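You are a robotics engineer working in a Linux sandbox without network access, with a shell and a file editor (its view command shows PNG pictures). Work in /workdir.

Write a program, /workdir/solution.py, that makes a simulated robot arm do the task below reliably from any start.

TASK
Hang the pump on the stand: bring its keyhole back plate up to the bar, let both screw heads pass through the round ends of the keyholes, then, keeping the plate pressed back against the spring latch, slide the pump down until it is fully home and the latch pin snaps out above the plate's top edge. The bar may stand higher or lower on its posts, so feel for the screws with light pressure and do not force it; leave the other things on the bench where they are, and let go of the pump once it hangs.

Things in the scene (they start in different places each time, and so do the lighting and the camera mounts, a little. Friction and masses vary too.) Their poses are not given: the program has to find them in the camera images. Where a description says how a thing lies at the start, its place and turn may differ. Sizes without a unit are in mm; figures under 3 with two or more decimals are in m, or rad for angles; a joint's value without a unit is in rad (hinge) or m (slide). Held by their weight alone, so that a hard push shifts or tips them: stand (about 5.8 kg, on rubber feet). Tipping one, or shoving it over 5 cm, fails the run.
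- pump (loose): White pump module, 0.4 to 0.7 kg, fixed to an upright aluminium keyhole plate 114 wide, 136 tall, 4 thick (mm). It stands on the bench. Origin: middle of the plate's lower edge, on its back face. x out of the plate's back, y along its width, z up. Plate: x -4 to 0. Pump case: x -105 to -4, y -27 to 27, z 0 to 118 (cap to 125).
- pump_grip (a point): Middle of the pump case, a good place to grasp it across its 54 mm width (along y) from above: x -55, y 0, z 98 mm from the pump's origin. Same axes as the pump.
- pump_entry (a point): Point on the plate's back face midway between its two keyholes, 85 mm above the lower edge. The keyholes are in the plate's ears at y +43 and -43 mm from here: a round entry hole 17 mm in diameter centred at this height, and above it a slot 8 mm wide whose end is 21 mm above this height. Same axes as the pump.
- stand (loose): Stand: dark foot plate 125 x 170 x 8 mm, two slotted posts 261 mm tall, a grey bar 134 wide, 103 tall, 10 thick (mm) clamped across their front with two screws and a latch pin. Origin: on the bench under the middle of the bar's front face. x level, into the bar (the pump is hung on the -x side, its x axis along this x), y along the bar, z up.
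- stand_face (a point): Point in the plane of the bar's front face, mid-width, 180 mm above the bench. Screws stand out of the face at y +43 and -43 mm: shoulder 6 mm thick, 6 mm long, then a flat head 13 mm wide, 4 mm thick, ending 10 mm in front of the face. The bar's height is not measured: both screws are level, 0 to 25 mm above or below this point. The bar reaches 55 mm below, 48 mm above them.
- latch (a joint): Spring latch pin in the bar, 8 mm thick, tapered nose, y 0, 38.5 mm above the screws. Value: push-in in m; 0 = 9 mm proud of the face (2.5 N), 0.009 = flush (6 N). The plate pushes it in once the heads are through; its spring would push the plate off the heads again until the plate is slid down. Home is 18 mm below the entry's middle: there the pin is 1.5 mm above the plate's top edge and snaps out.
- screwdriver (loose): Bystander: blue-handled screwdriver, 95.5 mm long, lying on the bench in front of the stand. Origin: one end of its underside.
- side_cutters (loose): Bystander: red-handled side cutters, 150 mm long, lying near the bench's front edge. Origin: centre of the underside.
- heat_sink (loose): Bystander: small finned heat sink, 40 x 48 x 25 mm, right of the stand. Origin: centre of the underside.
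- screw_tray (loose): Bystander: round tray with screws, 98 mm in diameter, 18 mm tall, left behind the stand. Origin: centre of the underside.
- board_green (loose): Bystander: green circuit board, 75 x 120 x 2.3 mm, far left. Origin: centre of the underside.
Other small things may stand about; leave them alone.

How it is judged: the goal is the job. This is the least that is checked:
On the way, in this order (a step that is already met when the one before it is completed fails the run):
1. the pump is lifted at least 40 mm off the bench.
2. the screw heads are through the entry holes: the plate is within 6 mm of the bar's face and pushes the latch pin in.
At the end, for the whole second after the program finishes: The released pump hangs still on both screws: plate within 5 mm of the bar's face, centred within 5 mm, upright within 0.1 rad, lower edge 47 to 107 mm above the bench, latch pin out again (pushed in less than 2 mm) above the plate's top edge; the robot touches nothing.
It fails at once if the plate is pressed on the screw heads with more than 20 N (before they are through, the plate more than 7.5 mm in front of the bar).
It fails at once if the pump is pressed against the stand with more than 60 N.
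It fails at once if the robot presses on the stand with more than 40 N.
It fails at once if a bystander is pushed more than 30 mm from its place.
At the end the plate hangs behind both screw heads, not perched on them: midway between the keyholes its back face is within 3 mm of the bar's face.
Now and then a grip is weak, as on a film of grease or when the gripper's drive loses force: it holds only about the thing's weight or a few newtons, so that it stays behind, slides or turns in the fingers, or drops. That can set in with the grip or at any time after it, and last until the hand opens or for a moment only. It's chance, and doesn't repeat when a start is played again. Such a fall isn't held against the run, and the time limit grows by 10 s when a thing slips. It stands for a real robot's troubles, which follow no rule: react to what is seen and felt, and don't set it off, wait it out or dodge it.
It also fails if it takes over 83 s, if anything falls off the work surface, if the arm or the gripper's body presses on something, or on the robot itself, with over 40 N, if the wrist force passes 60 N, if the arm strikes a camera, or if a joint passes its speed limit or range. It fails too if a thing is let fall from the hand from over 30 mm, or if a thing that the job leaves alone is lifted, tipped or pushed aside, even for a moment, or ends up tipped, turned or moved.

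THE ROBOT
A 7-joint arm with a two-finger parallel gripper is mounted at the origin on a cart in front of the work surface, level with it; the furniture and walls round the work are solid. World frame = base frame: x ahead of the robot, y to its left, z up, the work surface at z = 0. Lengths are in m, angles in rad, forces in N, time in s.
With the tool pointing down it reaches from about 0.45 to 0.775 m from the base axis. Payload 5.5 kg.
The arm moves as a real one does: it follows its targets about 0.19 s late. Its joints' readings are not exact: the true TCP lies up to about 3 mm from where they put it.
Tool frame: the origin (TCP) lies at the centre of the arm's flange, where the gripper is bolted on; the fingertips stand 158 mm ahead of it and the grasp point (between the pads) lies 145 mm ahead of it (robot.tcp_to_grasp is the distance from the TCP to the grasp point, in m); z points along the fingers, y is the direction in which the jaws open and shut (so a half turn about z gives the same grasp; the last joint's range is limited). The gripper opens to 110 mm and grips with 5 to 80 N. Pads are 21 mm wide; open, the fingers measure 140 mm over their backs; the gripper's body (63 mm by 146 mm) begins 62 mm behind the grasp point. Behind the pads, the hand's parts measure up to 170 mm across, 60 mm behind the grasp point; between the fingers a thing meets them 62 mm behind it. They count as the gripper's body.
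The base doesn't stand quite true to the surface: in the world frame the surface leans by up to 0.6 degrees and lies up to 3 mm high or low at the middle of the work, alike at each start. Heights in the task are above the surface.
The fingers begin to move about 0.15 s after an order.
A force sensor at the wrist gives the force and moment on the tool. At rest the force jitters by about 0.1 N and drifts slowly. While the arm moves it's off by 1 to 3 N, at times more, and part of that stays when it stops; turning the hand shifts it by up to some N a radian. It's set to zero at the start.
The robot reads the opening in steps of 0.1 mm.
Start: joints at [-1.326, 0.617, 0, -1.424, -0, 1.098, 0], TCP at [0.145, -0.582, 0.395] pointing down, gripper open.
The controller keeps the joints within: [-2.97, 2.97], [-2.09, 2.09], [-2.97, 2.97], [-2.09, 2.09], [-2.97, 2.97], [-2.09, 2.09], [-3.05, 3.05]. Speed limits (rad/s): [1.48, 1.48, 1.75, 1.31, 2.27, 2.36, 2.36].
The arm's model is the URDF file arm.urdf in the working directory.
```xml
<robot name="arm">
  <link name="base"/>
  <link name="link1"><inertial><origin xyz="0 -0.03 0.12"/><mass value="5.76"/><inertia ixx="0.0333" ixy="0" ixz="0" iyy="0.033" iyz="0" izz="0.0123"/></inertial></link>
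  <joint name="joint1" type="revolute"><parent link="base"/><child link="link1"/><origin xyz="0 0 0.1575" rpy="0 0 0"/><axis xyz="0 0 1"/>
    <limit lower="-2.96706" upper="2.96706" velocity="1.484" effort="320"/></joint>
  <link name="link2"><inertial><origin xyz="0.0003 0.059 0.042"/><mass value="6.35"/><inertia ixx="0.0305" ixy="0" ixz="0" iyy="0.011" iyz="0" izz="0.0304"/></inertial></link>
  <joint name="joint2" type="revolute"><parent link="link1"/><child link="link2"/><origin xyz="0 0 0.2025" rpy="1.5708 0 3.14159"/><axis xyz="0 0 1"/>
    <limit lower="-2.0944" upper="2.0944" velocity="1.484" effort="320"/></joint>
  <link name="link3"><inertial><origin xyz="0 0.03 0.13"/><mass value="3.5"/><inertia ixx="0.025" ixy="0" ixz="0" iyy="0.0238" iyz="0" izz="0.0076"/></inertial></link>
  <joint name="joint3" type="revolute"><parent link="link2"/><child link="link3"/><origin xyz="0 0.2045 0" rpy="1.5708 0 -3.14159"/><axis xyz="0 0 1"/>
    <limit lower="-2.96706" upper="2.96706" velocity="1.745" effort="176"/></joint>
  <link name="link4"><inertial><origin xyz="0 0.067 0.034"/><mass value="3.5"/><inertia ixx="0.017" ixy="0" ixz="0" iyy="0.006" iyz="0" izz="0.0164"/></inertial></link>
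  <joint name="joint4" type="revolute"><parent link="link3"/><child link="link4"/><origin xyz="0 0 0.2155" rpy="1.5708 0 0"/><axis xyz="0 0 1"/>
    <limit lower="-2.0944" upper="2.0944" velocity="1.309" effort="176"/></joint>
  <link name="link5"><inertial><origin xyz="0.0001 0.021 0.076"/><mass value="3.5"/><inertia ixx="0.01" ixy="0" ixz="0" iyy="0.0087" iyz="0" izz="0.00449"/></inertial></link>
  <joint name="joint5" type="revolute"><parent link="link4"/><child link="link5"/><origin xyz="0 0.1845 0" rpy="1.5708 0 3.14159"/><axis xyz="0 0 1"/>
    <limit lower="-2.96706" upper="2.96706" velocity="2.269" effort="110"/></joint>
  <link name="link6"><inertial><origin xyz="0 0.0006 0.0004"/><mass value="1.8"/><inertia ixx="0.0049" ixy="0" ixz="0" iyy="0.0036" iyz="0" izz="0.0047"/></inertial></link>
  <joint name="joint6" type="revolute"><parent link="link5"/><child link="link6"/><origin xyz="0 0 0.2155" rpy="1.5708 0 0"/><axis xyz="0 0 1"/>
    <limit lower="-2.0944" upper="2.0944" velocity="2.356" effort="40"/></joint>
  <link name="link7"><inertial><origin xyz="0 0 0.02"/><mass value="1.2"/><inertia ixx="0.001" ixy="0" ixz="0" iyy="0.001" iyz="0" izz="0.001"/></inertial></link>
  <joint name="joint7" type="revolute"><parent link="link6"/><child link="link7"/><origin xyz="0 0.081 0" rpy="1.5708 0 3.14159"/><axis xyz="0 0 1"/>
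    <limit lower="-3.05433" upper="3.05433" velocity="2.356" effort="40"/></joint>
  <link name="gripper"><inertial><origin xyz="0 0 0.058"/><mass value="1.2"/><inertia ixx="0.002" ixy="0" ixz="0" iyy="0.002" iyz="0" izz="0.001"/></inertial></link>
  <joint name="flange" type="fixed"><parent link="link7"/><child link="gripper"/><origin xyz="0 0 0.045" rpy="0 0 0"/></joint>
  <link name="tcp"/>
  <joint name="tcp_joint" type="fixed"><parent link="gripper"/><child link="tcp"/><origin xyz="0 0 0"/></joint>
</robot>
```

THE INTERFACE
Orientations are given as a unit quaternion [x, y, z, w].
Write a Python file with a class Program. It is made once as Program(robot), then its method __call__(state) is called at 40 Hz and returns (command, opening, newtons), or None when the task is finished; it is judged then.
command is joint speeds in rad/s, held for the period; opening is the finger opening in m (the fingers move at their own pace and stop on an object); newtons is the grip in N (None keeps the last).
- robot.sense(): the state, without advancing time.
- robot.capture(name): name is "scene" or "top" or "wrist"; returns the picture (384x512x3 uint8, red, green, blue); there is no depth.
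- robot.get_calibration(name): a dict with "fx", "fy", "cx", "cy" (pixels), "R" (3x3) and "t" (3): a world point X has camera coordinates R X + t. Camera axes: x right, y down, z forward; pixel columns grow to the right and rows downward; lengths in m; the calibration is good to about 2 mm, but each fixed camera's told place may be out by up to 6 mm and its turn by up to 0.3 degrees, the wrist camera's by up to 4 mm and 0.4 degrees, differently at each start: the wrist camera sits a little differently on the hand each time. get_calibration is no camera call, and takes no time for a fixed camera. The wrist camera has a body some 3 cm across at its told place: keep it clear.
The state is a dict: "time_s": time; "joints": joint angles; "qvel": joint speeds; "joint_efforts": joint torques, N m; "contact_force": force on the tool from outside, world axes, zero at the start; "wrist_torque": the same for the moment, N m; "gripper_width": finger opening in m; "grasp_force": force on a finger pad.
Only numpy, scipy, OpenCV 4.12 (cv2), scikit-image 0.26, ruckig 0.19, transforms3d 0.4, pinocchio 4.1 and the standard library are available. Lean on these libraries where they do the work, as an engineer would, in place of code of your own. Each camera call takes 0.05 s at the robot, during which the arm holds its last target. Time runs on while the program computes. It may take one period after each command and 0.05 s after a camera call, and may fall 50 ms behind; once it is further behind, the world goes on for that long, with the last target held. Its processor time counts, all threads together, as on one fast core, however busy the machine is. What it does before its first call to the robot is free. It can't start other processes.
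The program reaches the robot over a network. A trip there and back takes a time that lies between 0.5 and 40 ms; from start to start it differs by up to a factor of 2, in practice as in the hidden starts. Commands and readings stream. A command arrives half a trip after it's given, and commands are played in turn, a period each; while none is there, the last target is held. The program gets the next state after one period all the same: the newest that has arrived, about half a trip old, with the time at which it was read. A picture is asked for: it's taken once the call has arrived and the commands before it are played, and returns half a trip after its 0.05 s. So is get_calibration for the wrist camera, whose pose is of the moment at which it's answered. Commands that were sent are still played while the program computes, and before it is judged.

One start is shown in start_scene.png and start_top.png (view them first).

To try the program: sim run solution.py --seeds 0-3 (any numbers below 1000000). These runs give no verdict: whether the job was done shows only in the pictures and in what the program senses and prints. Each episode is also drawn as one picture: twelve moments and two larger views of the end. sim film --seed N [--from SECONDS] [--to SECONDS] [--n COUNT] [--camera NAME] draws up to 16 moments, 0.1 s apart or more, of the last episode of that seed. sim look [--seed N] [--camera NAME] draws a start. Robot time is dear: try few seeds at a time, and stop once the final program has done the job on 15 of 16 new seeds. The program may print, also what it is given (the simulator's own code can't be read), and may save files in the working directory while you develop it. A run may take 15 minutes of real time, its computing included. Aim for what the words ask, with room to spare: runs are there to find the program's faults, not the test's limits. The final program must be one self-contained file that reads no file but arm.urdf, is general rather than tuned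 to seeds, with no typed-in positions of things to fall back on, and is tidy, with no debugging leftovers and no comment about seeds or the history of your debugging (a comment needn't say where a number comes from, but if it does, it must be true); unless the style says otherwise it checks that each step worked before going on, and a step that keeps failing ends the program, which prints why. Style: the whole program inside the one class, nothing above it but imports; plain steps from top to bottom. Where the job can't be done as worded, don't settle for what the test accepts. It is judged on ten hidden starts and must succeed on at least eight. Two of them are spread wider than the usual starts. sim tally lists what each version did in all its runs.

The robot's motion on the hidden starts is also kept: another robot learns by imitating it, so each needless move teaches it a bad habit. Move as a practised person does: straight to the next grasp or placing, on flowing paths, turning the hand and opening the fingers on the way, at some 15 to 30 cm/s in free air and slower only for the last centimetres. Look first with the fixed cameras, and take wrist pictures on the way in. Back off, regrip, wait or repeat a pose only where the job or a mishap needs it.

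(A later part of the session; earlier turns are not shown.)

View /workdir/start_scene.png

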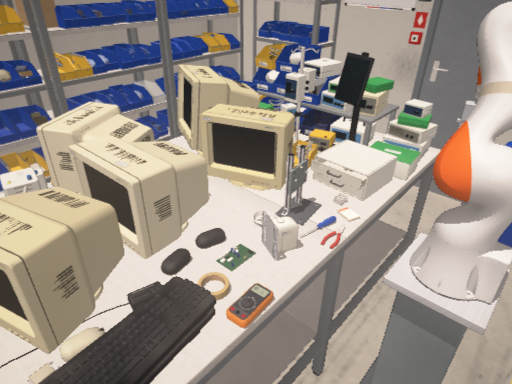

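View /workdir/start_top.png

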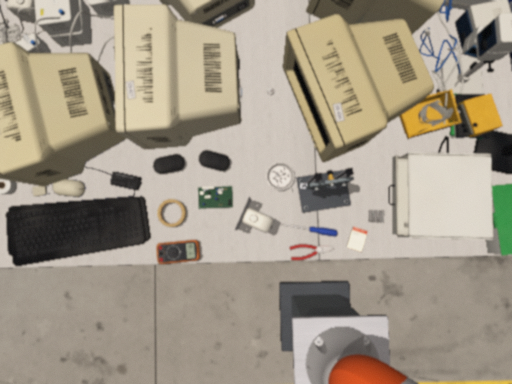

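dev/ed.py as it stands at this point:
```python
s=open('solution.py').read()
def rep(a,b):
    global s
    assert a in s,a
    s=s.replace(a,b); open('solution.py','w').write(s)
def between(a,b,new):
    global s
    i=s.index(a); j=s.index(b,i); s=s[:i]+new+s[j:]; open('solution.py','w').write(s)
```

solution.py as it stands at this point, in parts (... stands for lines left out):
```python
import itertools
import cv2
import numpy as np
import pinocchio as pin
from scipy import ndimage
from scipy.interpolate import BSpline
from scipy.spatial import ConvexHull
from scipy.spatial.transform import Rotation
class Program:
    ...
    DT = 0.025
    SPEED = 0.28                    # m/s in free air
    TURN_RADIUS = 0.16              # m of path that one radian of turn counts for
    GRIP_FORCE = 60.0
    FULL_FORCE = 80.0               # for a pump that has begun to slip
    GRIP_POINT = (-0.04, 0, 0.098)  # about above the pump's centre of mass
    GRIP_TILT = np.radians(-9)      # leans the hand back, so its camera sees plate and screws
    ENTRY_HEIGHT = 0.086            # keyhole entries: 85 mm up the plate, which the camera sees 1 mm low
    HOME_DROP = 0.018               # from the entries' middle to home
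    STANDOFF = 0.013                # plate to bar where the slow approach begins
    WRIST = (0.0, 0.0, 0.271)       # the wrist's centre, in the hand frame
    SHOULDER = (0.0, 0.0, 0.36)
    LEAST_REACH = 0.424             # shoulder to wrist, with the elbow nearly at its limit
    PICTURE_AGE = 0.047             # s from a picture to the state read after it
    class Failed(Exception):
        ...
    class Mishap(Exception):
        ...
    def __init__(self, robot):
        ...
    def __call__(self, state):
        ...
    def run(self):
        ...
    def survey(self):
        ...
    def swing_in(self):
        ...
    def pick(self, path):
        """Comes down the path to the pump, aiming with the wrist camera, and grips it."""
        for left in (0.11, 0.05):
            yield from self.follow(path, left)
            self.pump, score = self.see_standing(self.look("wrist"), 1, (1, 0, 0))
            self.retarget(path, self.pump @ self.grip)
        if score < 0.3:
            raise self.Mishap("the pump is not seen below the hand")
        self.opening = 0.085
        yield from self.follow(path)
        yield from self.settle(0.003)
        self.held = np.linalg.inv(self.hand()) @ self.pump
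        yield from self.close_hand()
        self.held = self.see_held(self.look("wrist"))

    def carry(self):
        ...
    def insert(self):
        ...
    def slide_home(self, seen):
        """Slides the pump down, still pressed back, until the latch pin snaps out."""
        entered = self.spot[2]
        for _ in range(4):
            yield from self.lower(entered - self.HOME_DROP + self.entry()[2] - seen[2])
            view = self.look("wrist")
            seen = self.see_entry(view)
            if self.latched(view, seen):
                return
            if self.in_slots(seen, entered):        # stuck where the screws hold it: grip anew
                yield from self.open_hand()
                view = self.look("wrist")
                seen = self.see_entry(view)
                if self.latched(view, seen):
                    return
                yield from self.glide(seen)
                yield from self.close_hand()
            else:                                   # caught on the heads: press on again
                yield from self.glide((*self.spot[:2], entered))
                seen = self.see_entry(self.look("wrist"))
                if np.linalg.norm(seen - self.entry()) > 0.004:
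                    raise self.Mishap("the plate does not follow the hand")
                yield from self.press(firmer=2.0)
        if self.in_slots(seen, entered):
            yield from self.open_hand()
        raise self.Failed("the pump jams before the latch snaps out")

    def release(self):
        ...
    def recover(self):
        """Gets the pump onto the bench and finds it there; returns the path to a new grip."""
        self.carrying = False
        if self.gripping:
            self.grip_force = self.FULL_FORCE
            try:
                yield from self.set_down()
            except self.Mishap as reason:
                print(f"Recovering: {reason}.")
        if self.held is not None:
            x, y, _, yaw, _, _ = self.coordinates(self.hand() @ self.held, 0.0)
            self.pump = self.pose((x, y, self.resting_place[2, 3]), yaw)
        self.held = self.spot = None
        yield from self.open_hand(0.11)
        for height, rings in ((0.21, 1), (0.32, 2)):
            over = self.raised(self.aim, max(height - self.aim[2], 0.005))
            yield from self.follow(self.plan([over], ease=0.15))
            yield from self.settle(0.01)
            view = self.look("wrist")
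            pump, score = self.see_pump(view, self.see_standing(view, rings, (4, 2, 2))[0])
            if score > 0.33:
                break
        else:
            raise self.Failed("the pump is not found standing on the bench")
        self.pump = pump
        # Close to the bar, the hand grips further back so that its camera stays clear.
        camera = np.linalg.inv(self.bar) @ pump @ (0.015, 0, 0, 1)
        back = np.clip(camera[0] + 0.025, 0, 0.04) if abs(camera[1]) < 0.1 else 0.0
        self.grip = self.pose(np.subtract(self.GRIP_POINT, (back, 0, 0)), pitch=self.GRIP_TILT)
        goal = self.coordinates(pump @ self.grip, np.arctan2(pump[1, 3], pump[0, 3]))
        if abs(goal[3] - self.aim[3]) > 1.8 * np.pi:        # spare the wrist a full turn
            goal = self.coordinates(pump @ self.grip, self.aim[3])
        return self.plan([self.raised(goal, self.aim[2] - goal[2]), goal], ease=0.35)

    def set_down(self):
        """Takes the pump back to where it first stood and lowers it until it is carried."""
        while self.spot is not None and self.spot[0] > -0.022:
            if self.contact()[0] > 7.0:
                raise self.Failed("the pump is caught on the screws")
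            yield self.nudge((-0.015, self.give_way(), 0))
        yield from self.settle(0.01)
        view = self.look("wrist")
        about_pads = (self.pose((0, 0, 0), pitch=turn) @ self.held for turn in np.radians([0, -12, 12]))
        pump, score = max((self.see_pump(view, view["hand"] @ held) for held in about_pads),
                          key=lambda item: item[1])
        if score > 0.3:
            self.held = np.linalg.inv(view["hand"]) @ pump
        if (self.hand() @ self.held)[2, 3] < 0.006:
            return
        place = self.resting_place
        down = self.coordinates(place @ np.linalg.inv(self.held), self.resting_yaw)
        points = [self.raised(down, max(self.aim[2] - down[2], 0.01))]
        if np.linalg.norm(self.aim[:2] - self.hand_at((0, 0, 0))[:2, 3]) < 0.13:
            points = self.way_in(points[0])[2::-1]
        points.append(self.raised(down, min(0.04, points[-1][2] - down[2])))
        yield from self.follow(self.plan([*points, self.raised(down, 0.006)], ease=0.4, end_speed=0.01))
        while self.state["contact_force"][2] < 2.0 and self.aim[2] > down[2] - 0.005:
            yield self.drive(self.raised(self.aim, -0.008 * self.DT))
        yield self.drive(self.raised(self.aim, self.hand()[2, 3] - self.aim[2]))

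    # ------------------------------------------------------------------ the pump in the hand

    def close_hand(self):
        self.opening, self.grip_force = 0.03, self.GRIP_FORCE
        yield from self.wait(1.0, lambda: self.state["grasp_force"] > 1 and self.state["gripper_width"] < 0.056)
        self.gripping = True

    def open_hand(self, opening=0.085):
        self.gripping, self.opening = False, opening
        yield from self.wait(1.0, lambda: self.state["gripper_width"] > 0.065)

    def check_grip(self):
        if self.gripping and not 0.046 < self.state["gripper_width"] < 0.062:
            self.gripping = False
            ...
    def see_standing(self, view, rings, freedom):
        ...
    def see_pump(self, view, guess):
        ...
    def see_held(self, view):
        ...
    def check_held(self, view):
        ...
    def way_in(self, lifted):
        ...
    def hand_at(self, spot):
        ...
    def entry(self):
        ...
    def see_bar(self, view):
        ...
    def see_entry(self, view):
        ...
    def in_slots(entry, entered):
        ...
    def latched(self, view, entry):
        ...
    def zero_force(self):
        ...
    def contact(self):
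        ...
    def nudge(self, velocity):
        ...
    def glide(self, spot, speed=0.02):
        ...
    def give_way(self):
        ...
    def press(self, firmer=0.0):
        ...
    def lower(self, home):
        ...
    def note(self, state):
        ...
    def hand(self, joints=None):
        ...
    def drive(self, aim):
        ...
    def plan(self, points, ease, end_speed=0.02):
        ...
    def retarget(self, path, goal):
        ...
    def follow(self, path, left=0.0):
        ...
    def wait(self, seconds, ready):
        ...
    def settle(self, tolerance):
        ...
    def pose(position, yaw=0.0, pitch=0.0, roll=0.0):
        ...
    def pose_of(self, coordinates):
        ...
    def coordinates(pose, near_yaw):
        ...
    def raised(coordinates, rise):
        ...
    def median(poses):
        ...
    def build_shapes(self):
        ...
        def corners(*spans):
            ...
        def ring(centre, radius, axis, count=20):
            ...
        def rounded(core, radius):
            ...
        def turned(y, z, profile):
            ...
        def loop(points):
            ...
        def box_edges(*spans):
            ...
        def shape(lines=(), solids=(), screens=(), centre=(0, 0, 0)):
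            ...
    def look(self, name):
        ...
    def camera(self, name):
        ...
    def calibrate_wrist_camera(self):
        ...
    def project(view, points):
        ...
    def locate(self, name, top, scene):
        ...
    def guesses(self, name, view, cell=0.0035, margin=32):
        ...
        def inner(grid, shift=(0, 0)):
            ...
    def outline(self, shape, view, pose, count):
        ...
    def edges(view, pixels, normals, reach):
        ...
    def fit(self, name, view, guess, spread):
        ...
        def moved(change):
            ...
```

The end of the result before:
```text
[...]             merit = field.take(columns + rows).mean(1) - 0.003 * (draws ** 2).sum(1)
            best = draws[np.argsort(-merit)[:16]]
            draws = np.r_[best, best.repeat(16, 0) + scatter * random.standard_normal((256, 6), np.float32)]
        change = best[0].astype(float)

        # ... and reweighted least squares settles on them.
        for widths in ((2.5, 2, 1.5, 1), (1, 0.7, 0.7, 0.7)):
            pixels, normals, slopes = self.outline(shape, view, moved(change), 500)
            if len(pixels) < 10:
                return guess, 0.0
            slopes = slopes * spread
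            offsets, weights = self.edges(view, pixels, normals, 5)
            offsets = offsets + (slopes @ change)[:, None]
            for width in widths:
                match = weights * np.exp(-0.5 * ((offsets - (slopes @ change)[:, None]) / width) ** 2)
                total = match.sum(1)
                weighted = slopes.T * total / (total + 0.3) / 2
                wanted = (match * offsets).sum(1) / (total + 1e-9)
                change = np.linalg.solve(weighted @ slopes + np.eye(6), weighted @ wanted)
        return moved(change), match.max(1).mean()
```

```bash
cd /workdir; sim run solution.py --seeds 100-107
```

```text
seed 100: ran (18.81 s, 0.41 s of it while the program computed)
  peaks (forces smoothed over 0.04 s; joint_speed as a share of its limit): {'wrist_N': 12.25, 'joint_speed': 0.62}
  printed:
    Done: the pump hangs on both screws and is latched.
seed 101: ran (16.27 s, 0.12 s of it while the program computed)
  peaks (forces smoothed over 0.04 s; joint_speed as a share of its limit): {'wrist_N': 12.74, 'joint_speed': 0.42}
  printed:
    Done: the pump hangs on both screws and is latched.
seed 102: ran (17.07 s, 0.7 s of it while the program computed)
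  peaks (forces smoothed over 0.04 s; joint_speed as a share of its limit): {'wrist_N': 11.33, 'joint_speed': 0.39}
  printed:
    Done: the pump hangs on both screws and is latched.
seed 103: ran (16.79 s, 0.33 s of it while the program computed)
  peaks (forces smoothed over 0.04 s; joint_speed as a share of its limit): {'wrist_N': 12.4, 'joint_speed': 0.39}
  printed:
    Done: the pump hangs on both screws and is latched.
seed 104: ran (18.93 s, 0.23 s of it while the program computed)
  peaks (forces smoothed over 0.04 s; joint_speed as a share of its limit): {'wrist_N': 12.46, 'joint_speed': 0.76}
  printed:
    Done: the pump hangs on both screws and is latched.
seed 105: ran (29.57 s, 0.32 s of it while the program computed)
  peaks (forces smoothed over 0.04 s; joint_speed as a share of its limit): {'wrist_N': 12.6, 'joint_speed': 0.36}
  printed:
    Recovering: the plate does not follow the hand.
    Done: the pump hangs on both screws and is latched.
seed 106: ran (16.6 s, 0.17 s of it while the program computed)
  peaks (forces smoothed over 0.04 s; joint_speed as a share of its limit): {'wrist_N': 11.69, 'joint_speed': 0.72}
  printed:
    Done: the pump hangs on both screws and is latched.
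seed 107: ran (25.11 s, 0.78 s of it while the program computed)
  peaks (forces smoothed over 0.04 s; joint_speed as a share of its limit): {'wrist_N': 11.77, 'joint_speed': 0.66}
  printed:
    Recovering: the grip has gone weak.
    Recovering: the grip has gone weak.
    Done: the pump hangs on both screws and is latched.
seed 100 drawn, picture: /workdir/pics/film_27_100.png
seed 101 drawn, picture: /workdir/pics/film_27_101.png
seed 102 drawn, picture: /workdir/pics/film_27_102.png
seed 103 drawn, picture: /workdir/pics/film_27_103.png
seed 104 drawn, picture: /workdir/pics/film_27_104.png
seed 105 drawn, picture: /workdir/pics/film_27_105.png
seed 106 drawn, picture: /workdir/pics/film_27_106.png
seed 107 drawn, picture: /workdir/pics/film_27_107.png
8 run
```

```bash
cd /workdir; sim film --seed 105 --from 9.5 --to 14 --n 12 --camera wrist; sim film --seed 107 --from 6 --to 15 --n 16 --camera wrist; sim tally | tail -3; python - <<'E'
import cv2,numpy as np
t=[cv2.imread(f'pics/film_27_{s}.png')[675:,:600] for s in range(100,108)]
cv2.imwrite('dev/a.png',cv2.resize(np.vstack([np.hstack(t[:4]),np.hstack(t[4:])]),None,fx=.8,fy=.8))
E
```

View /workdir/dev/a.png

```text
picture: /workdir/pics/part_1_105.png
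picture: /workdir/pics/part_2_107.png
version 11, dev/dbg.py: 1 runs, on seeds 14; peak wrist force 7 N, highest fall 42 mm, largest shift of a thing to be left alone 56 mm
version 12, dev/dbg.py: 1 runs, on seeds 15; peak wrist force 12 N, highest fall 2 mm, largest shift of a thing to be left alone 0 mm
version 13, solution.py as it stands: 8 runs, on seeds 100-107; peak wrist force 13 N, highest fall 0 mm, largest shift of a thing to be left alone 0 mm
```

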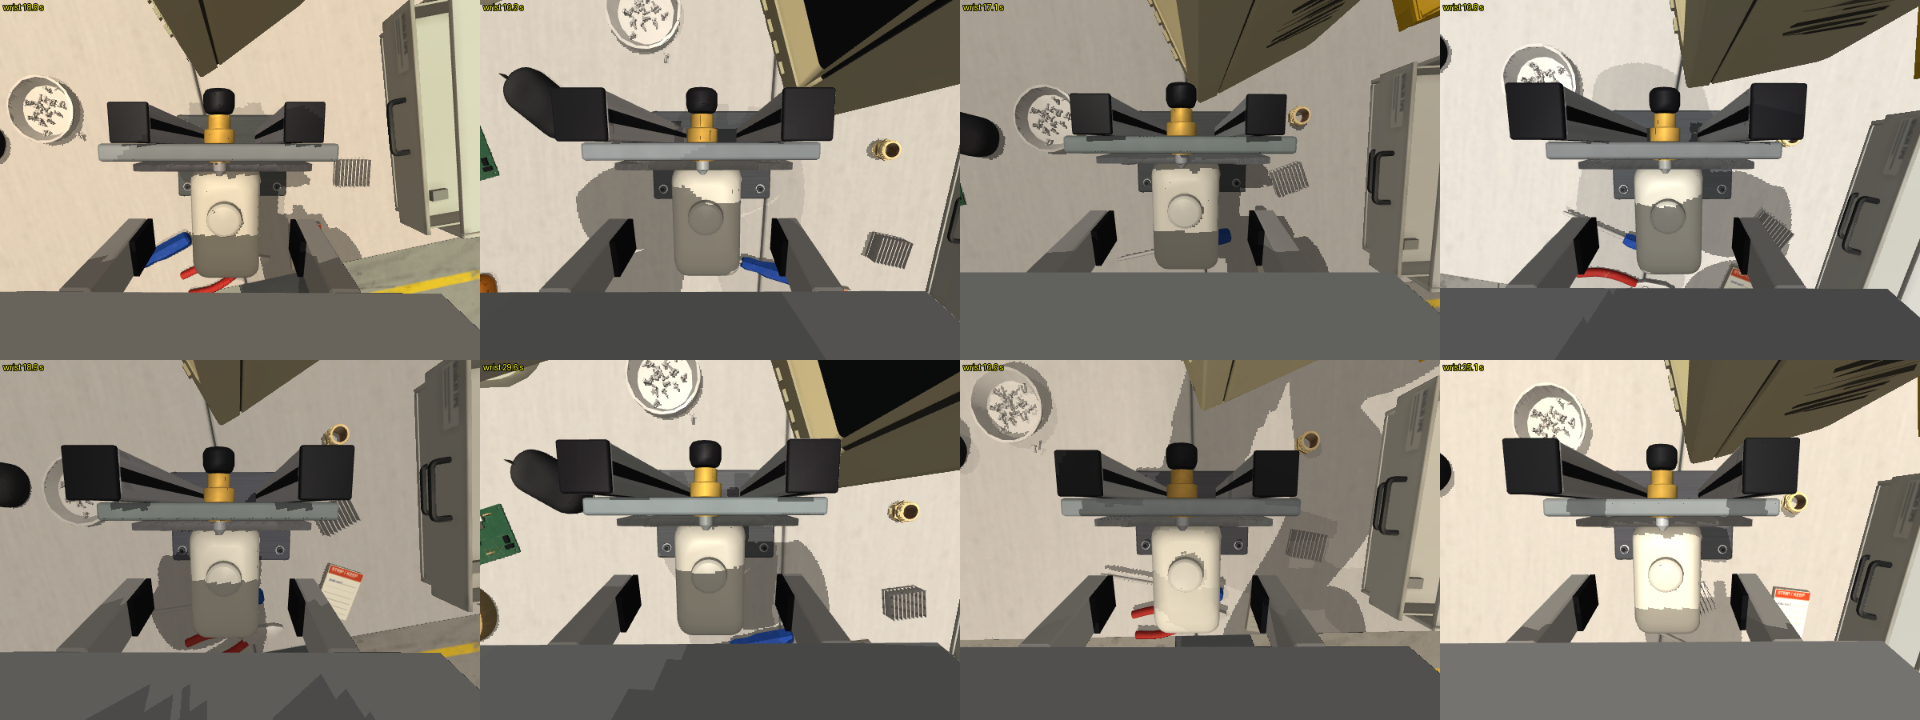

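View /workdir/pics/part_1_105.png

View /workdir/pics/part_2_107.png

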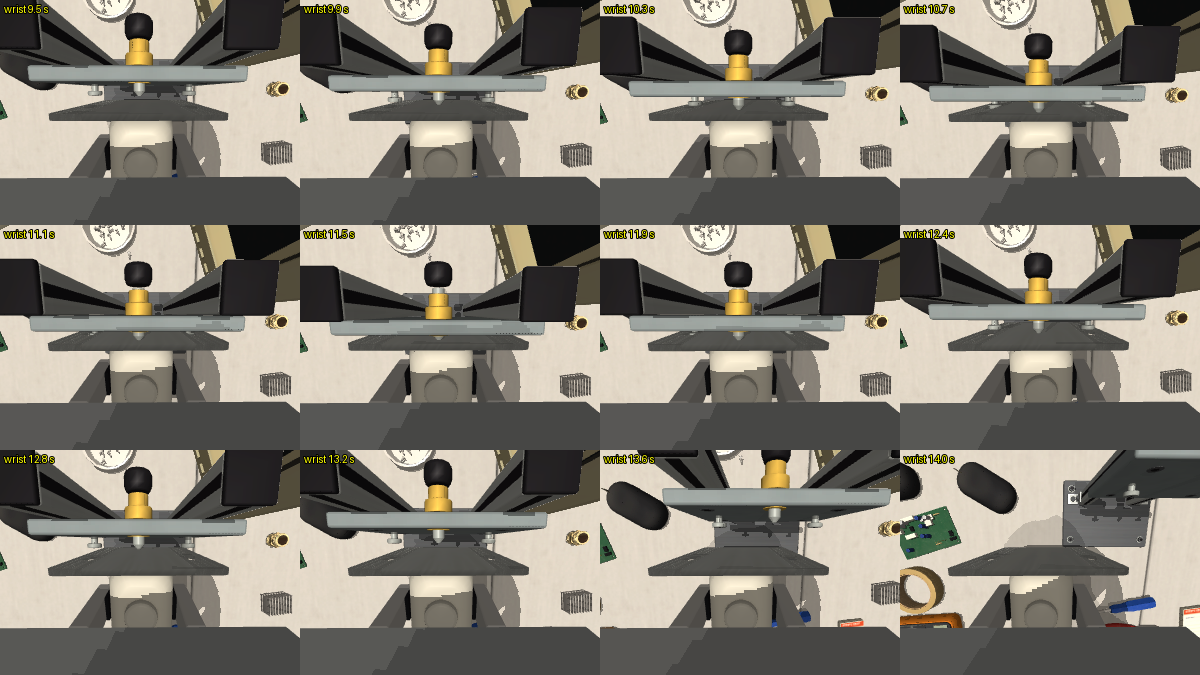

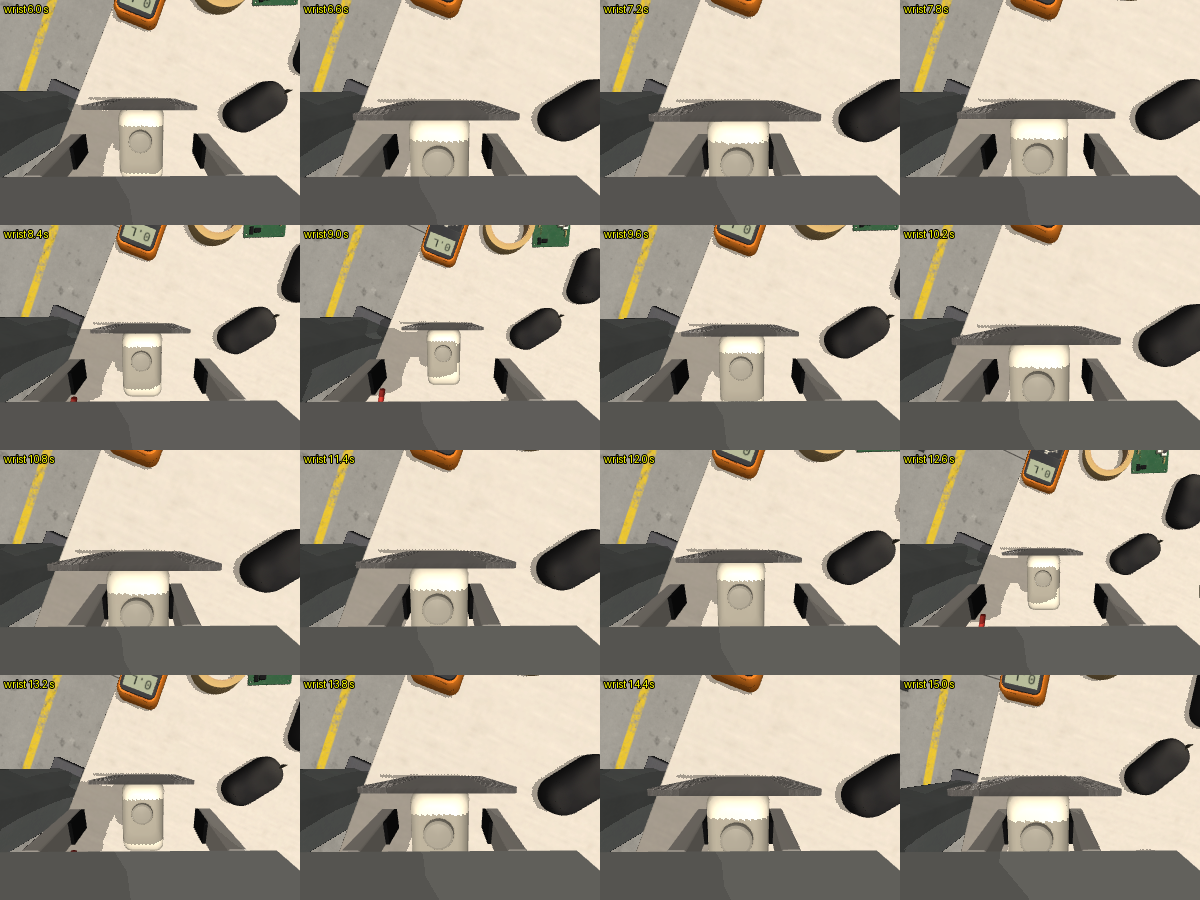

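```bash
cd /workdir; python - <<'E'
import sys; sys.path.insert(0,'dev')
from ed import *
between("        yield from self.open_hand(0.11)\n","        # Close to the bar",'''        yield from self.open_hand()
        pump = self.pump = yield from self.find_again()
''')
rep("    def set_down(self):",'''    def find_again(self):
        """Looks for the standing pump: first from where the hand is, then from higher up."""
        yield from self.settle(0.005)
        pump, score = self.see_pump(self.look("wrist"), self.pump)
        if score > 0.5:
            return pump
        self.opening = 0.11
        for height, rings in ((0.21, 1), (0.32, 2)):
            over = self.raised(self.aim, max(height - self.aim[2], 0.005))
            yield from self.follow(self.plan([over], ease=0.15))
            yield from self.settle(0.01)
            view = self.look("wrist")
            pump, score = self.see_pump(view, self.see_standing(view, rings, (4, 2, 2))[0])
            if score > 0.33:
                return pump
        raise self.Failed("the pump is not found standing on the bench")

    def set_down(self):''')
rep("    def open_hand(self, opening=0.085):\n        self.gripping, self.opening = False, opening","    def open_hand(self):\n        self.gripping, self.opening = False, 0.085")
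rep("""        for left in (0.11, 0.05):
            yield from self.follow(path, left)
""","""        for left in (0.11, 0.05) if path["length"][-1] > 0.11 else (0.05,):
            yield from self.follow(path, left)
""")
E
. dev/t.sh; V=1 t 16 drop 1 "s.carrying and s.hand()[2,3]>.099"; t 17 weak 0 "s.carrying and s.hand()[2,3]>.13"
```

```text
seed 16: ran (20.56 s, 0.22 s of it while the program computed)
  peaks (forces smoothed over 0.04 s; joint_speed as a share of its limit): {'wrist_N': 11.93, 'joint_speed': 0.62}
  printed:
     0.38 #2 pads  q 0.77 d [-1.   0.1  2.1] [0. 0. 0.] at [-1.   0.1  2.1] [ 0. -0.  0.] 16ms
     3.99 #3 stand q 0.64 d [ 2.4  4.6 -1.6] [ 0.   -0.   -0.44] at [525.6 160.4  -1.6] [-4.85  0.    0.  ] 16ms
     4.97 #4 pump  q 0.61 d [-4.9 -1.5  0. ] [0.   0.   1.28] at [480.7 326.    0. ] [-120.61    0.      0.  ] 32ms
     4.97 #4 pump  q 0.64 d [-0.1  0.1 -1.2] [0.   0.   0.03] at [480.8 326.1  -1.2] [-120.58    0.      0.  ] 20ms
     5.31 #5 pump  q 0.63 d [-0.1 -0.3  0. ] [ 0.   -0.   -0.06] at [480.6 326.4  -1.2] [-120.64    0.      0.  ] 24ms
     5.31 #5 pump  q 0.66 d [-0.1  0.1 -1.3] [ 0.   -0.   -0.01] at [480.8 326.5  -2.5] [-120.65    0.      0.  ] 20ms
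     6.54 #6 pump  q 0.73 d [-0.3  0.1  2.6] [ 0.2   0.09 -0.07] at [481.1 326.7  -2.3] [-120.71    0.1     0.2 ] 28ms
    tamper at 6.8167
    Recovering: the pump is not between the pads.
     7.45 #7 pump  q 0.30 d [-2.4  4.2 -4.1] [0.17 0.09 3.77] at [488.8 325.8  -4.1] [-112.03    0.09    0.17] 24ms
     7.45 #7 pump  q 0.28 d [-2.4  3.2 -4.3] [1.43 0.17 3.71] at [488.  326.2  -4.2] [-112.09    0.12    1.44] 36ms
     7.45 #7 pump  q 0.30 d [-0.   0.9 -0.4] [ 0.31 -0.01  0.22] at [488.8 325.9  -4.6] [-111.87    0.11    1.75] 24ms
     7.45 #7 pump  q 0.29 d [-14.    4.3  -4.5] [1.29 5.14 3.71] at [488.6 326.   -4.6] [-112.03    0.1     1.13] 32ms
     7.45 #7 pump  q 0.30 d [-0.   0.3 -0.1] [0.21 0.01 0.21] at [488.9 325.9  -4.7] [-111.83    0.11    1.35] 32ms
     7.45 #7 pump  q 0.29 d [9.3 2.9 7.3] [ 1.55 -4.42  3.86] at [487.6 325.6   7.4] [-112.      0.52    1.73] 40ms
     7.45 #7 pump  q 0.30 d [0.1 1.3 1.4] [0.39 0.04 0.15] at [488.8 325.    8.8] [-111.85    0.55    2.13] 28ms
     7.45 #7 pump  q 0.19 d [-3.2  3.4 -3.3] [1.29 0.65 3.56] at [478.4 306.   -1.8] [-112.19   -9.37    0.69] 28ms
     7.45 #7 pump  q 0.21 d [ 1.8 -0.7 -0.5] [-0.3  -0.79  0.49] at [477.1 304.6  -2.1] [-111.7   -10.16    0.3 ] 24ms
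     7.45 #7 pump  q 0.17 d [-3.2  1.7 -3. ] [-0.28 -1.39  3.59] at [496.9 348.3  -0.5] [-112.17    8.6     0.31] 32ms
     7.45 #7 pump  q 0.20 d [-0.8  0.1 -0.8] [-0.03  0.37  0.39] at [497.3 349.1  -1.1] [-111.78    8.97    0.34] 24ms
     7.45 #7 pump  q 0.19 d [-7.7  7.3 -4.3] [3.49 2.43 2.67] at [477.8 295.8  -0.9] [-112.98  -13.64    2.77] 32ms
     7.45 #7 pump  q 0.20 d [-0.2  1.3  0. ] [0.66 0.12 0.09] at [479.  295.5  -0.9] [-112.88  -13.52    3.41] 24ms
     7.45 #7 pump  q 0.10 d [-2.3  2.6 -0.7] [-0.55  2.36 -0.25] at [503.  358.6   5. ] [-116.08   18.36   -0.63] 20ms
     7.45 #7 pump  q 0.10 d [-1.7  0.4  0.8] [-0.04  0.71  0.22] at [504.  359.7   6.3] [-115.86   19.07   -0.6 ] 24ms
     8.12 #8 pump  q 0.57 d [-2.2 19.9  0. ] [0.   0.   4.21] at [503.1 319.4   0. ] [-111.59    0.      0.  ] 24ms
     8.12 #8 pump  q 0.59 d [-0.4 -0.1 -1.8] [-0.17  0.1   0.06] at [503.2 319.7  -1.8] [-111.53    0.1    -0.17] 28ms
     8.12 #8 pump  q 0.58 d [-0.  -0.  -0.2] [-0.02  0.01 -0.02] at [503.2 319.8  -2. ] [-111.55    0.11   -0.19] 24ms
     8.43 #9 pump  q 0.60 d [0.  0.4 0. ] [ 0.    0.   -0.11] at [503.5 319.6  -2. ] [-111.66    0.11   -0.19] 24ms
     8.43 #9 pump  q 0.60 d [-0.   0.  -0.1] [0.   0.   0.01] at [503.5 319.6  -2.1] [-111.65    0.11   -0.19] 20ms
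     8.79 #10 pump  q 0.64 d [-0.2 -0.3 -0. ] [ 0.   -0.    0.06] at [503.3 319.9  -2.1] [-111.6     0.11   -0.19] 28ms
     8.79 #10 pump  q 0.64 d [-0.1  0.  -0.6] [ 0.    0.   -0.01] at [503.4 319.9  -2.7] [-111.6     0.11   -0.19] 20ms
     9.99 #11 pump  q 0.73 d [-0.1  0.3  3.4] [ 0.31 -0.07 -0.  ] at [503.7 320.   -2.1] [-111.61    0.05    0.12] 23ms
    10.68 #12 pump  q 0.74 d [-0.1  0.2  0.1] [ 0.12  0.02 -0.02] at [509.8 318.3  56.2] [-102.35    0.11    0.2 ] 20ms
    12.46 #13 pump  q 0.69 d [-0.1  0.3 -0.1] [ 0.17  0.03 -0.05] at [480.8 190.6 102.2] [-4.92  0.07  0.15] 28ms
    12.46 #13 bar   q 0.61 d [-0.6 -1.6 -1.8] [ 0.16 -0.26 -0.02] at [524.9 158.9 186.6] [-4.87 -0.26  0.16] 32ms
    12.79 #14 pump  q 0.70 d [0.1 0.2 0. ] [ 0.07 -0.04  0.01] at [488.6 172.  101.5] [-4.88 -0.1   0.23] 16ms
    12.79 #14 bar   q 0.60 d [0.2 0.3 0.1] [-0.03 -0.04 -0.07] at [525.1 159.1 186.8] [-4.95 -0.3   0.13] 24ms
    13.12 #15 pump  q 0.73 d [0.  0.1 0. ] [ 0.08 -0.   -0.01] at [497.6 164.3 100.7] [-4.9  -0.22  0.25] 20ms
    13.12 #15 bar   q 0.56 d [0.  0.4 0.1] [-0.07  0.07  0.01] at [525.1 159.4 186.8] [-4.9  -0.21  0.08] 28ms
    16.01 #16 pump top q 0.67 d [-0.3  0.  -0.3] [-0. -0.  0.] at [525.1 159.2 100. ] [-4.91 -0.15  0.06] 20ms
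    18.17 #17 pump top q 0.61 d [ 1.1  0.1 -0. ] [-0.   -0.    0.07] at [526.6 159.2  81.9] [-4.86 -0.18  0.07] 24ms
    18.17 #17 knob  q 0.60 d [-3.7  0.3 -0.5] [ 0.  0. -0.] at [525.5 159.6 186.3] [-4.92 -0.25  0.1 ] 16ms
    home contact z -18.4 pin contact x -9.1 y drift 0.0
    19.24 #18 pump top q 0.44 d [ 2.3 -0.   0.6] [-0.    0.   -0.03] at [528.9 159.   82.5] [-4.88 -0.18  0.07] 16ms
    19.24 #18 pump top q 0.47 d [-4.2 -0.  -3.8] [ 0.    2.69 -0.02] at [522.4 159.5  78.2] [-4.87  2.5   0.07] 20ms
    19.24 #18 knob  q 0.54 d [-4.1  0.2 -0.1] [ 0.  0. -0.] at [525.  159.5 186.6] [-4.92 -0.25  0.1 ] 8ms
    Done: the pump hangs on both screws and is latched.
    log 072b  swing_in@0.0 pick@3.9 carry@6.5 recover@7.1 pick@8.0 carry@9.9 insert@13.8 slide_home@15.9 release@18.1 @19.2 peak contact [10.1  1.2 12.6]
seed 16 drawn, picture: /workdir/pics/film_28_16.png
1 run
seed 17: ran (20.72 s, 0.32 s of it while the program computed)
  peaks (forces smoothed over 0.04 s; joint_speed as a share of its limit): {'wrist_N': 19.11, 'joint_speed': 0.73}
  printed:
    tamper at 6.9083
    Recovering: the grip has gone weak.
    home contact z -18.3 pin contact x -8.8 y drift 0.0
    Done: the pump hangs on both screws and is latched.
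    log bdb2  swing_in@0.0 pick@3.8 carry@6.3 recover@7.0 pick@9.3 carry@10.2 insert@13.9 slide_home@16.2 release@18.2 @19.3 peak contact [ 9.5  0.8 12.4]
seed 17 drawn, picture: /workdir/pics/film_29_17.png
1 run
```

```bash
cd /workdir; sim run solution.py --seeds 200-207 | grep -v -e drawn -e printed
```

```text
seed 200: ran (16.47 s, 0.53 s of it while the program computed)
  peaks (forces smoothed over 0.04 s; joint_speed as a share of its limit): {'wrist_N': 12.32, 'joint_speed': 0.6}
    Done: the pump hangs on both screws and is latched.
seed 201: ran (17.05 s, 0.42 s of it while the program computed)
  peaks (forces smoothed over 0.04 s; joint_speed as a share of its limit): {'wrist_N': 11.18, 'joint_speed': 0.66}
    Done: the pump hangs on both screws and is latched.
seed 202: ran (28.02 s, 0.44 s of it while the program computed)
  peaks (forces smoothed over 0.04 s; joint_speed as a share of its limit): {'wrist_N': 12.05, 'joint_speed': 0.42}
    Recovering: the plate does not follow the hand.
    Done: the pump hangs on both screws and is latched.
seed 203: ran (17.85 s, 0.25 s of it while the program computed)
  peaks (forces smoothed over 0.04 s; joint_speed as a share of its limit): {'wrist_N': 13.02, 'joint_speed': 0.61}
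    Done: the pump hangs on both screws and is latched.
seed 204: ran (16.62 s, 0.11 s of it while the program computed)
  peaks (forces smoothed over 0.04 s; joint_speed as a share of its limit): {'wrist_N': 10.43, 'joint_speed': 0.72}
    Done: the pump hangs on both screws and is latched.
seed 205: ran (17.41 s, 0.26 s of it while the program computed)
  peaks (forces smoothed over 0.04 s; joint_speed as a share of its limit): {'wrist_N': 12.07, 'joint_speed': 0.65}
    Done: the pump hangs on both screws and is latched.
seed 206: ran (18.17 s, 0.33 s of it while the program computed)
  peaks (forces smoothed over 0.04 s; joint_speed as a share of its limit): {'wrist_N': 11.89, 'joint_speed': 0.72}
    Done: the pump hangs on both screws and is latched.
seed 207: ran (33.71 s, 0.58 s of it while the program computed)
  peaks (forces smoothed over 0.04 s; joint_speed as a share of its limit): {'wrist_N': 11.37, 'joint_speed': 0.42}
    Recovering: the plate does not follow the hand.
    Recovering: the pump is not between the pads.
    Done: the pump hangs on both screws and is latched.
8 run
```

```bash
cd /workdir; sim film --seed 202 --from 9.5 --to 13 --n 8 --camera wrist; sim film --seed 207 --from 9.5 --to 24 --n 16 --camera wrist; sim run solution.py --seeds 208-215 | grep -v -e drawn -e printed; sim tally | tail -4; ls pics | tail -30
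```

```text
picture: /workdir/pics/part_3_202.png
picture: /workdir/pics/part_4_207.png
seed 208: ran (17.81 s, 0.18 s of it while the program computed)
  peaks (forces smoothed over 0.04 s; joint_speed as a share of its limit): {'wrist_N': 11.1, 'joint_speed': 0.74}
    Done: the pump hangs on both screws and is latched.
seed 209: ran (17.92 s, 0.18 s of it while the program computed)
  peaks (forces smoothed over 0.04 s; joint_speed as a share of its limit): {'wrist_N': 11.44, 'joint_speed': 0.74}
    Done: the pump hangs on both screws and is latched.
seed 210: ran (19.02 s, 0.37 s of it while the program computed)
  peaks (forces smoothed over 0.04 s; joint_speed as a share of its limit): {'wrist_N': 12.49, 'joint_speed': 0.55}
    Done: the pump hangs on both screws and is latched.
seed 211: ran (16.92 s, 0.5 s of it while the program computed)
  peaks (forces smoothed over 0.04 s; joint_speed as a share of its limit): {'wrist_N': 12.24, 'joint_speed': 0.49}
    Done: the pump hangs on both screws and is latched.
seed 212: ran (18.42 s, 0.24 s of it while the program computed)
  peaks (forces smoothed over 0.04 s; joint_speed as a share of its limit): {'wrist_N': 11.11, 'joint_speed': 0.65}
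    Done: the pump hangs on both screws and is latched.
seed 213: ran (16.65 s, 0.15 s of it while the program computed)
  peaks (forces smoothed over 0.04 s; joint_speed as a share of its limit): {'wrist_N': 11.89, 'joint_speed': 0.68}
    Done: the pump hangs on both screws and is latched.
seed 214: ran (41.96 s, 0.57 s of it while the program computed)
  peaks (forces smoothed over 0.04 s; joint_speed as a share of its limit): {'wrist_N': 22.37, 'joint_speed': 0.69}
    Recovering: the plate does not follow the hand.
    Recovering: the plate does not follow the hand.
    Done: the pump hangs on both screws and is latched.
seed 215: ran (16.92 s, 0.17 s of it while the program computed)
  peaks (forces smoothed over 0.04 s; joint_speed as a share of its limit): {'wrist_N': 11.35, 'joint_speed': 0.42}
    Done: the pump hangs on both screws and is latched.
8 run
version 13, solution.py: 8 runs, on seeds 100-107; peak wrist force 13 N, highest fall 0 mm, largest shift of a thing to be left alone 0 mm
version 14, dev/dbg.py: 1 runs, on seeds 16; peak wrist force 12 N, highest fall 9 mm, largest shift of a thing to be left alone 0 mm
version 15, dev/dbg.py: 1 runs, on seeds 17; peak wrist force 19 N, highest fall 0 mm, largest shift of a thing to be left alone 0 mm
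version 16, solution.py as it stands: 16 runs, on seeds 200-215; peak wrist force 22 N, highest fall 0 mm, largest shift of a thing to be left alone 0 mm
film_3_0.png
film_45_208.png
film_45_209.png
film_45_210.png
film_45_211.png
film_45_212.png
film_45_213.png
film_45_214.png
film_45_215.png
film_4_0.png
film_6_1.png
film_6_2.png
look_1.png
look_10.png
look_11.png
look_12.png
look_13.png
look_2.png
look_3.png
look_4.png
look_5.png
look_6.png
look_7.png
look_8.png
look_9.png
part_0_14.png
part_1_105.png
part_2_107.png
part_3_202.png
part_4_207.png
```

```bash
cd /workdir; sim film --seed 214 --from 10.4 --to 13.4 --n 8 --camera wrist; sim film --seed 214 --from 22 --to 26.5 --n 12 --camera wrist; sim film --seed 207 --from 9.5 --to 12.5 --n 8 --camera wrist; python - <<'E'
import cv2,numpy as np,glob
t=[cv2.imread(glob.glob(f'pics/film_*_{s}.png')[-1])[675:,:600] for s in range(200,216)]
cv2.imwrite('dev/a.png',cv2.resize(np.vstack([np.hstack(t[i:i+4]) for i in range(0,16,4)]),None,fx=.75,fy=.75))
f=['pics/part_3_202.png']+[glob.glob(f'pics/part_{i}_*.png')[0] for i in (7,5,6)]
ims=[cv2.imread(a) for a in f]; print([i.shape for i in ims])
cv2.imwrite('dev/b.png',np.vstack([cv2.resize(i,(1400,int(i.shape[0]*1400/i.shape[1]))) for i in ims]))
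E
```

View /workdir/dev/b.png

View /workdir/dev/a.png

```text
picture: /workdir/pics/part_5_214.png
picture: /workdir/pics/part_6_214.png
picture: /workdir/pics/part_7_207.png
[(900, 1200, 3), (900, 1200, 3), (900, 1200, 3), (675, 1200, 3)]
```

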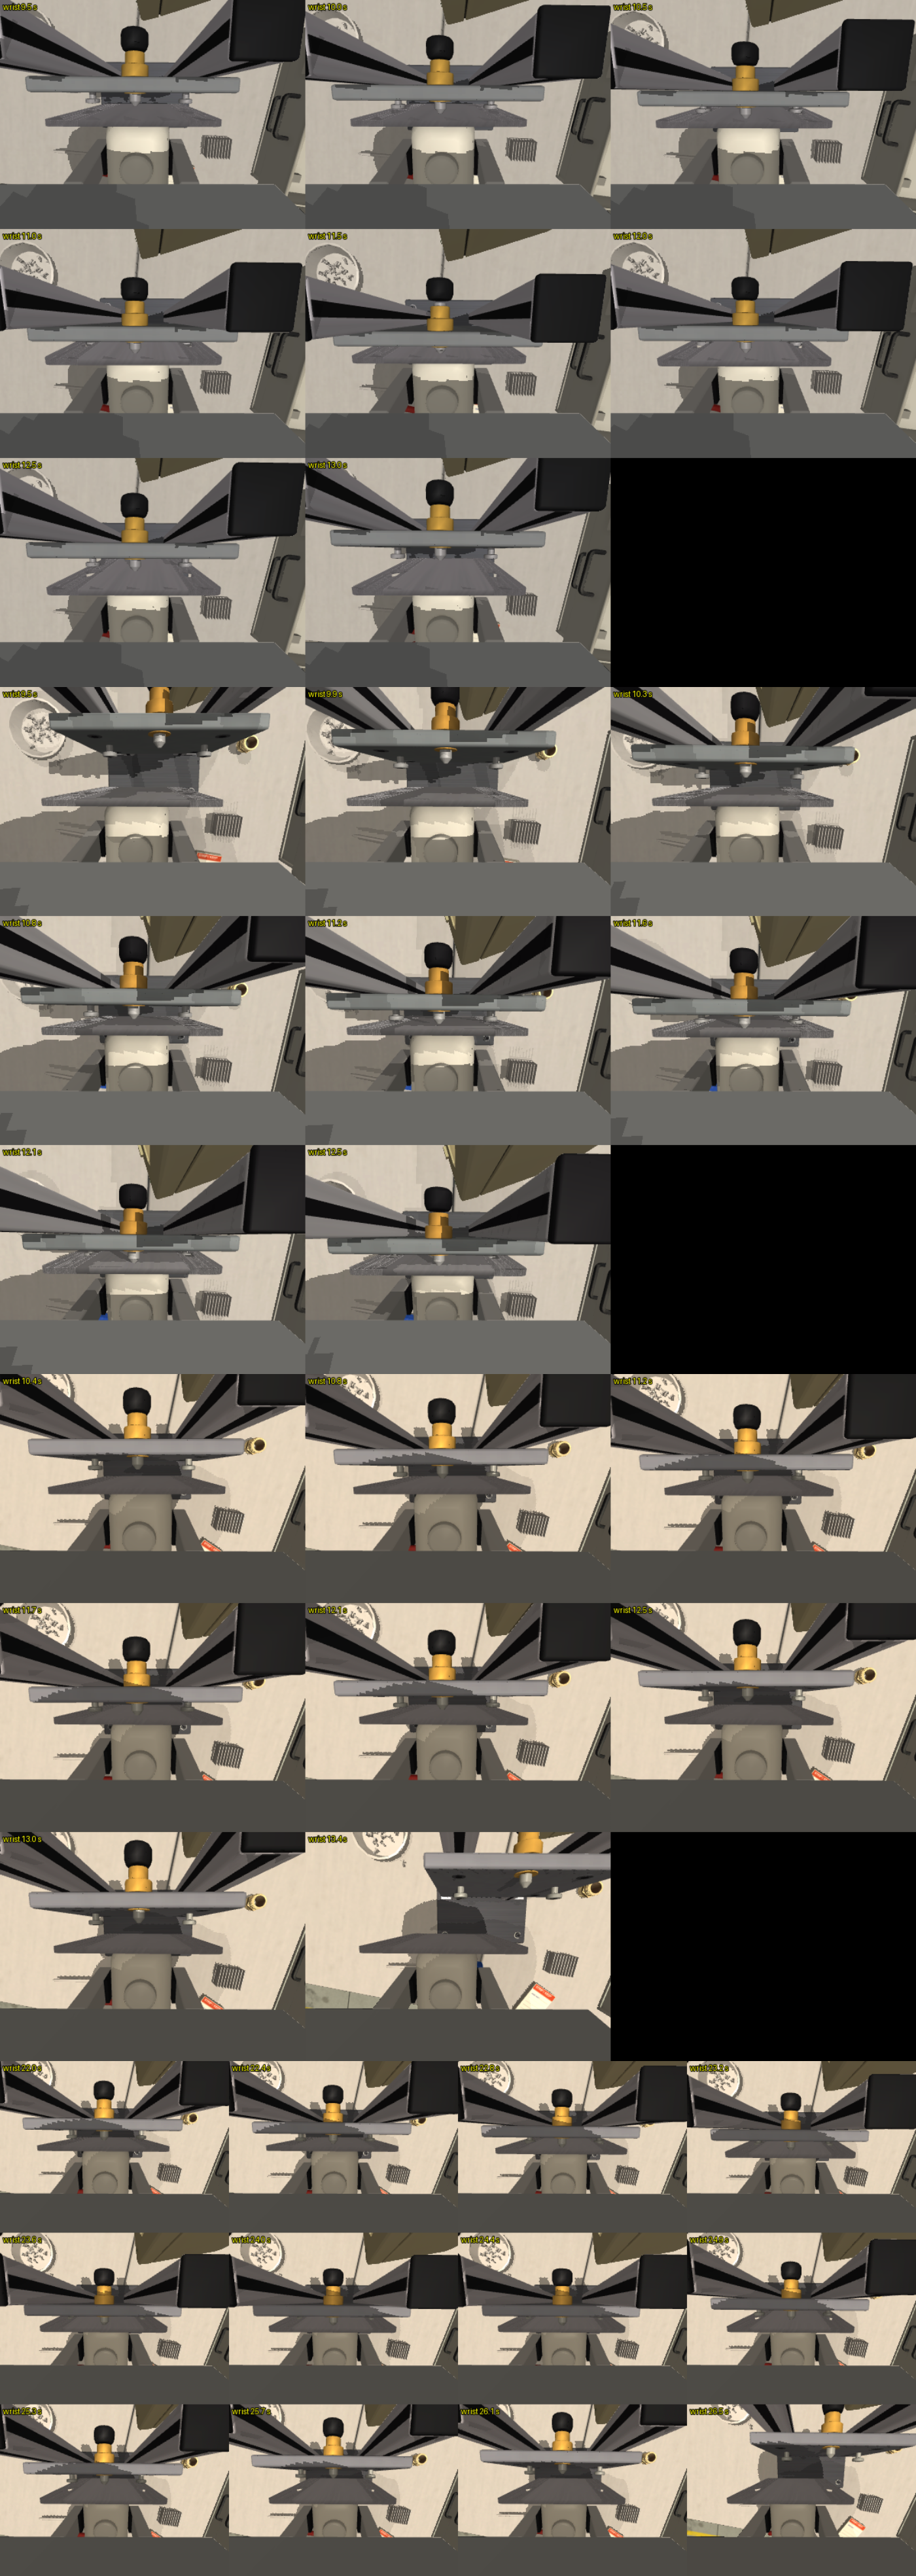

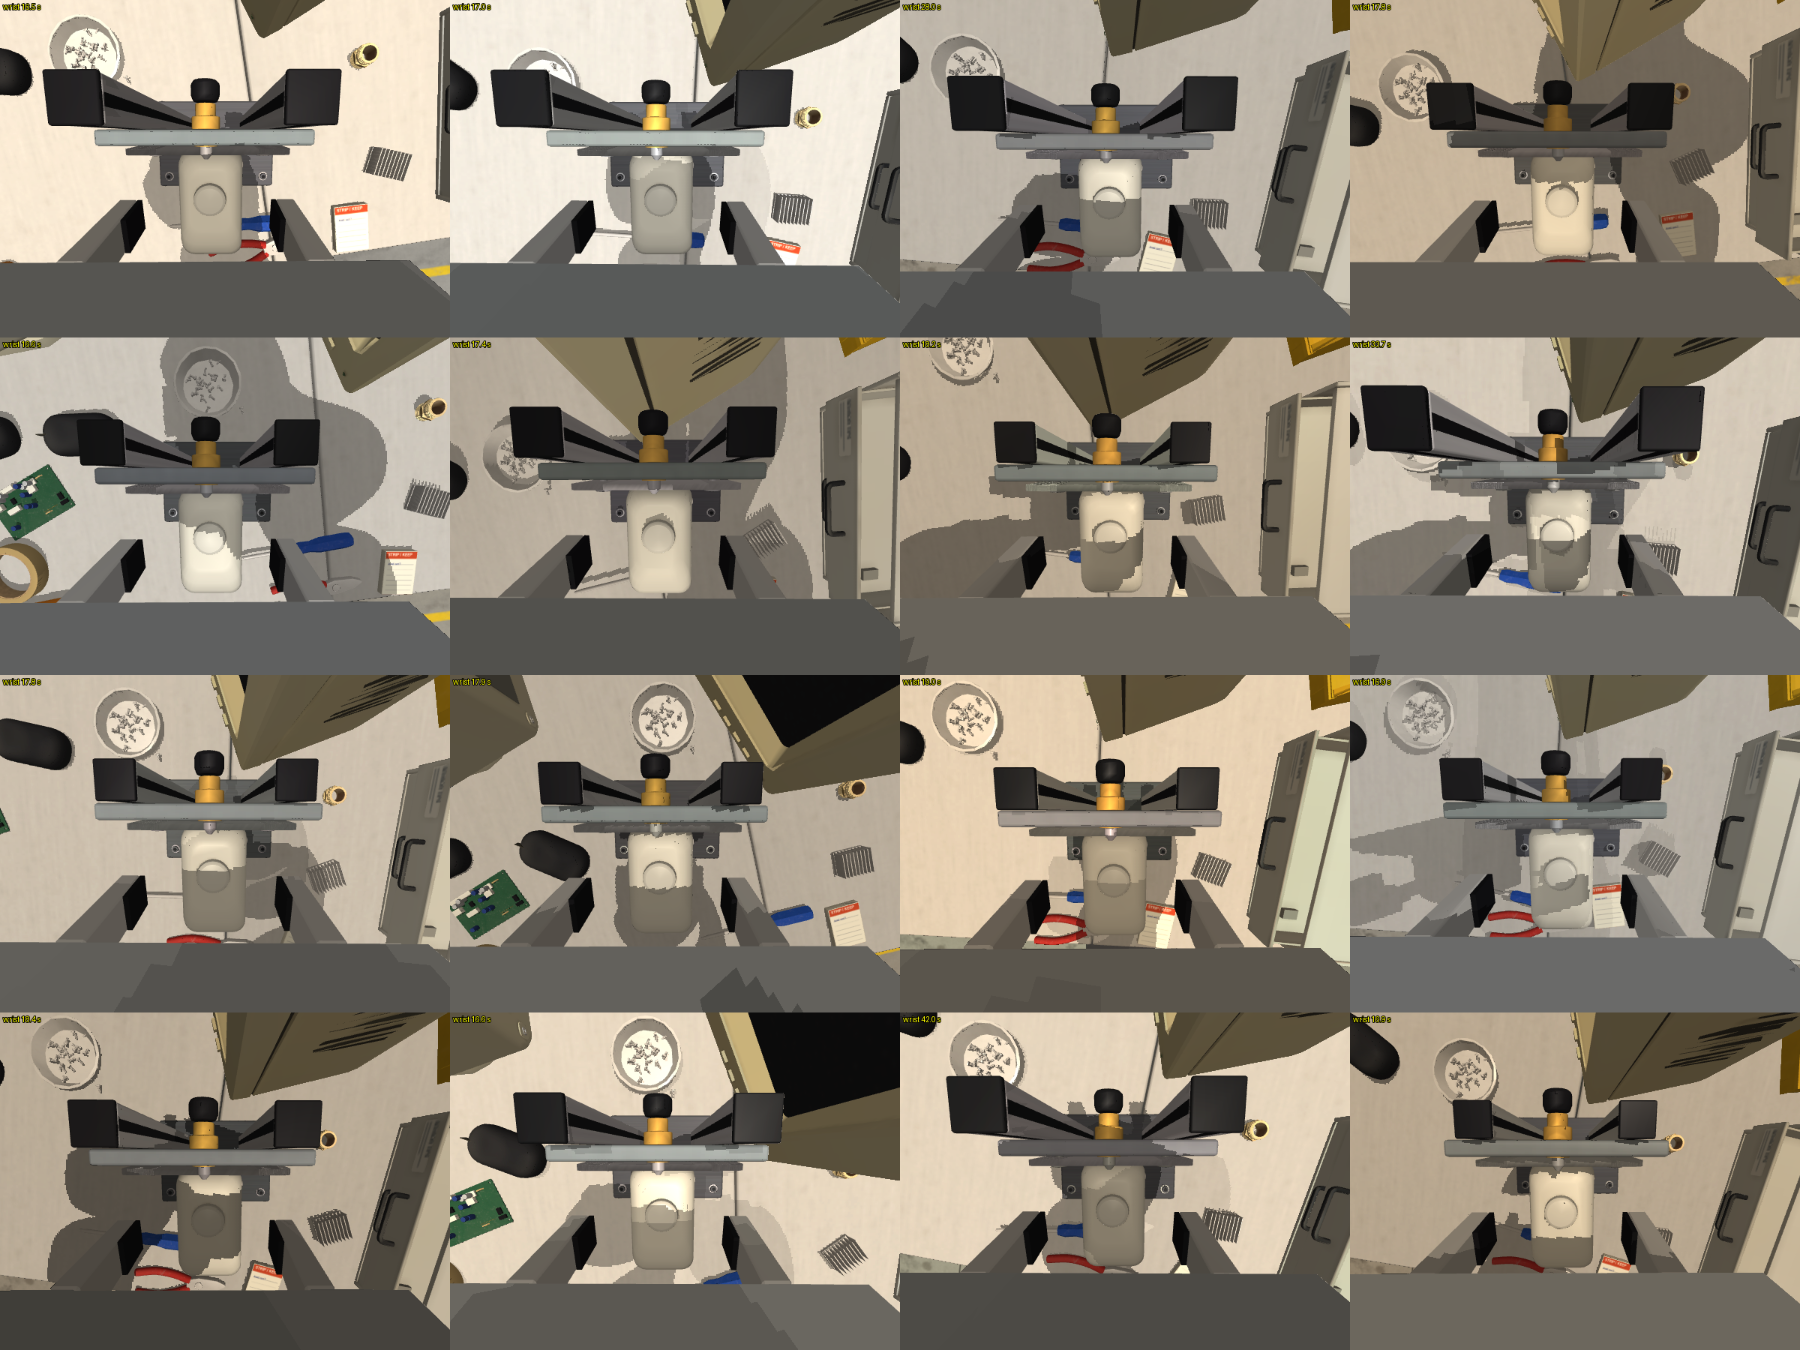

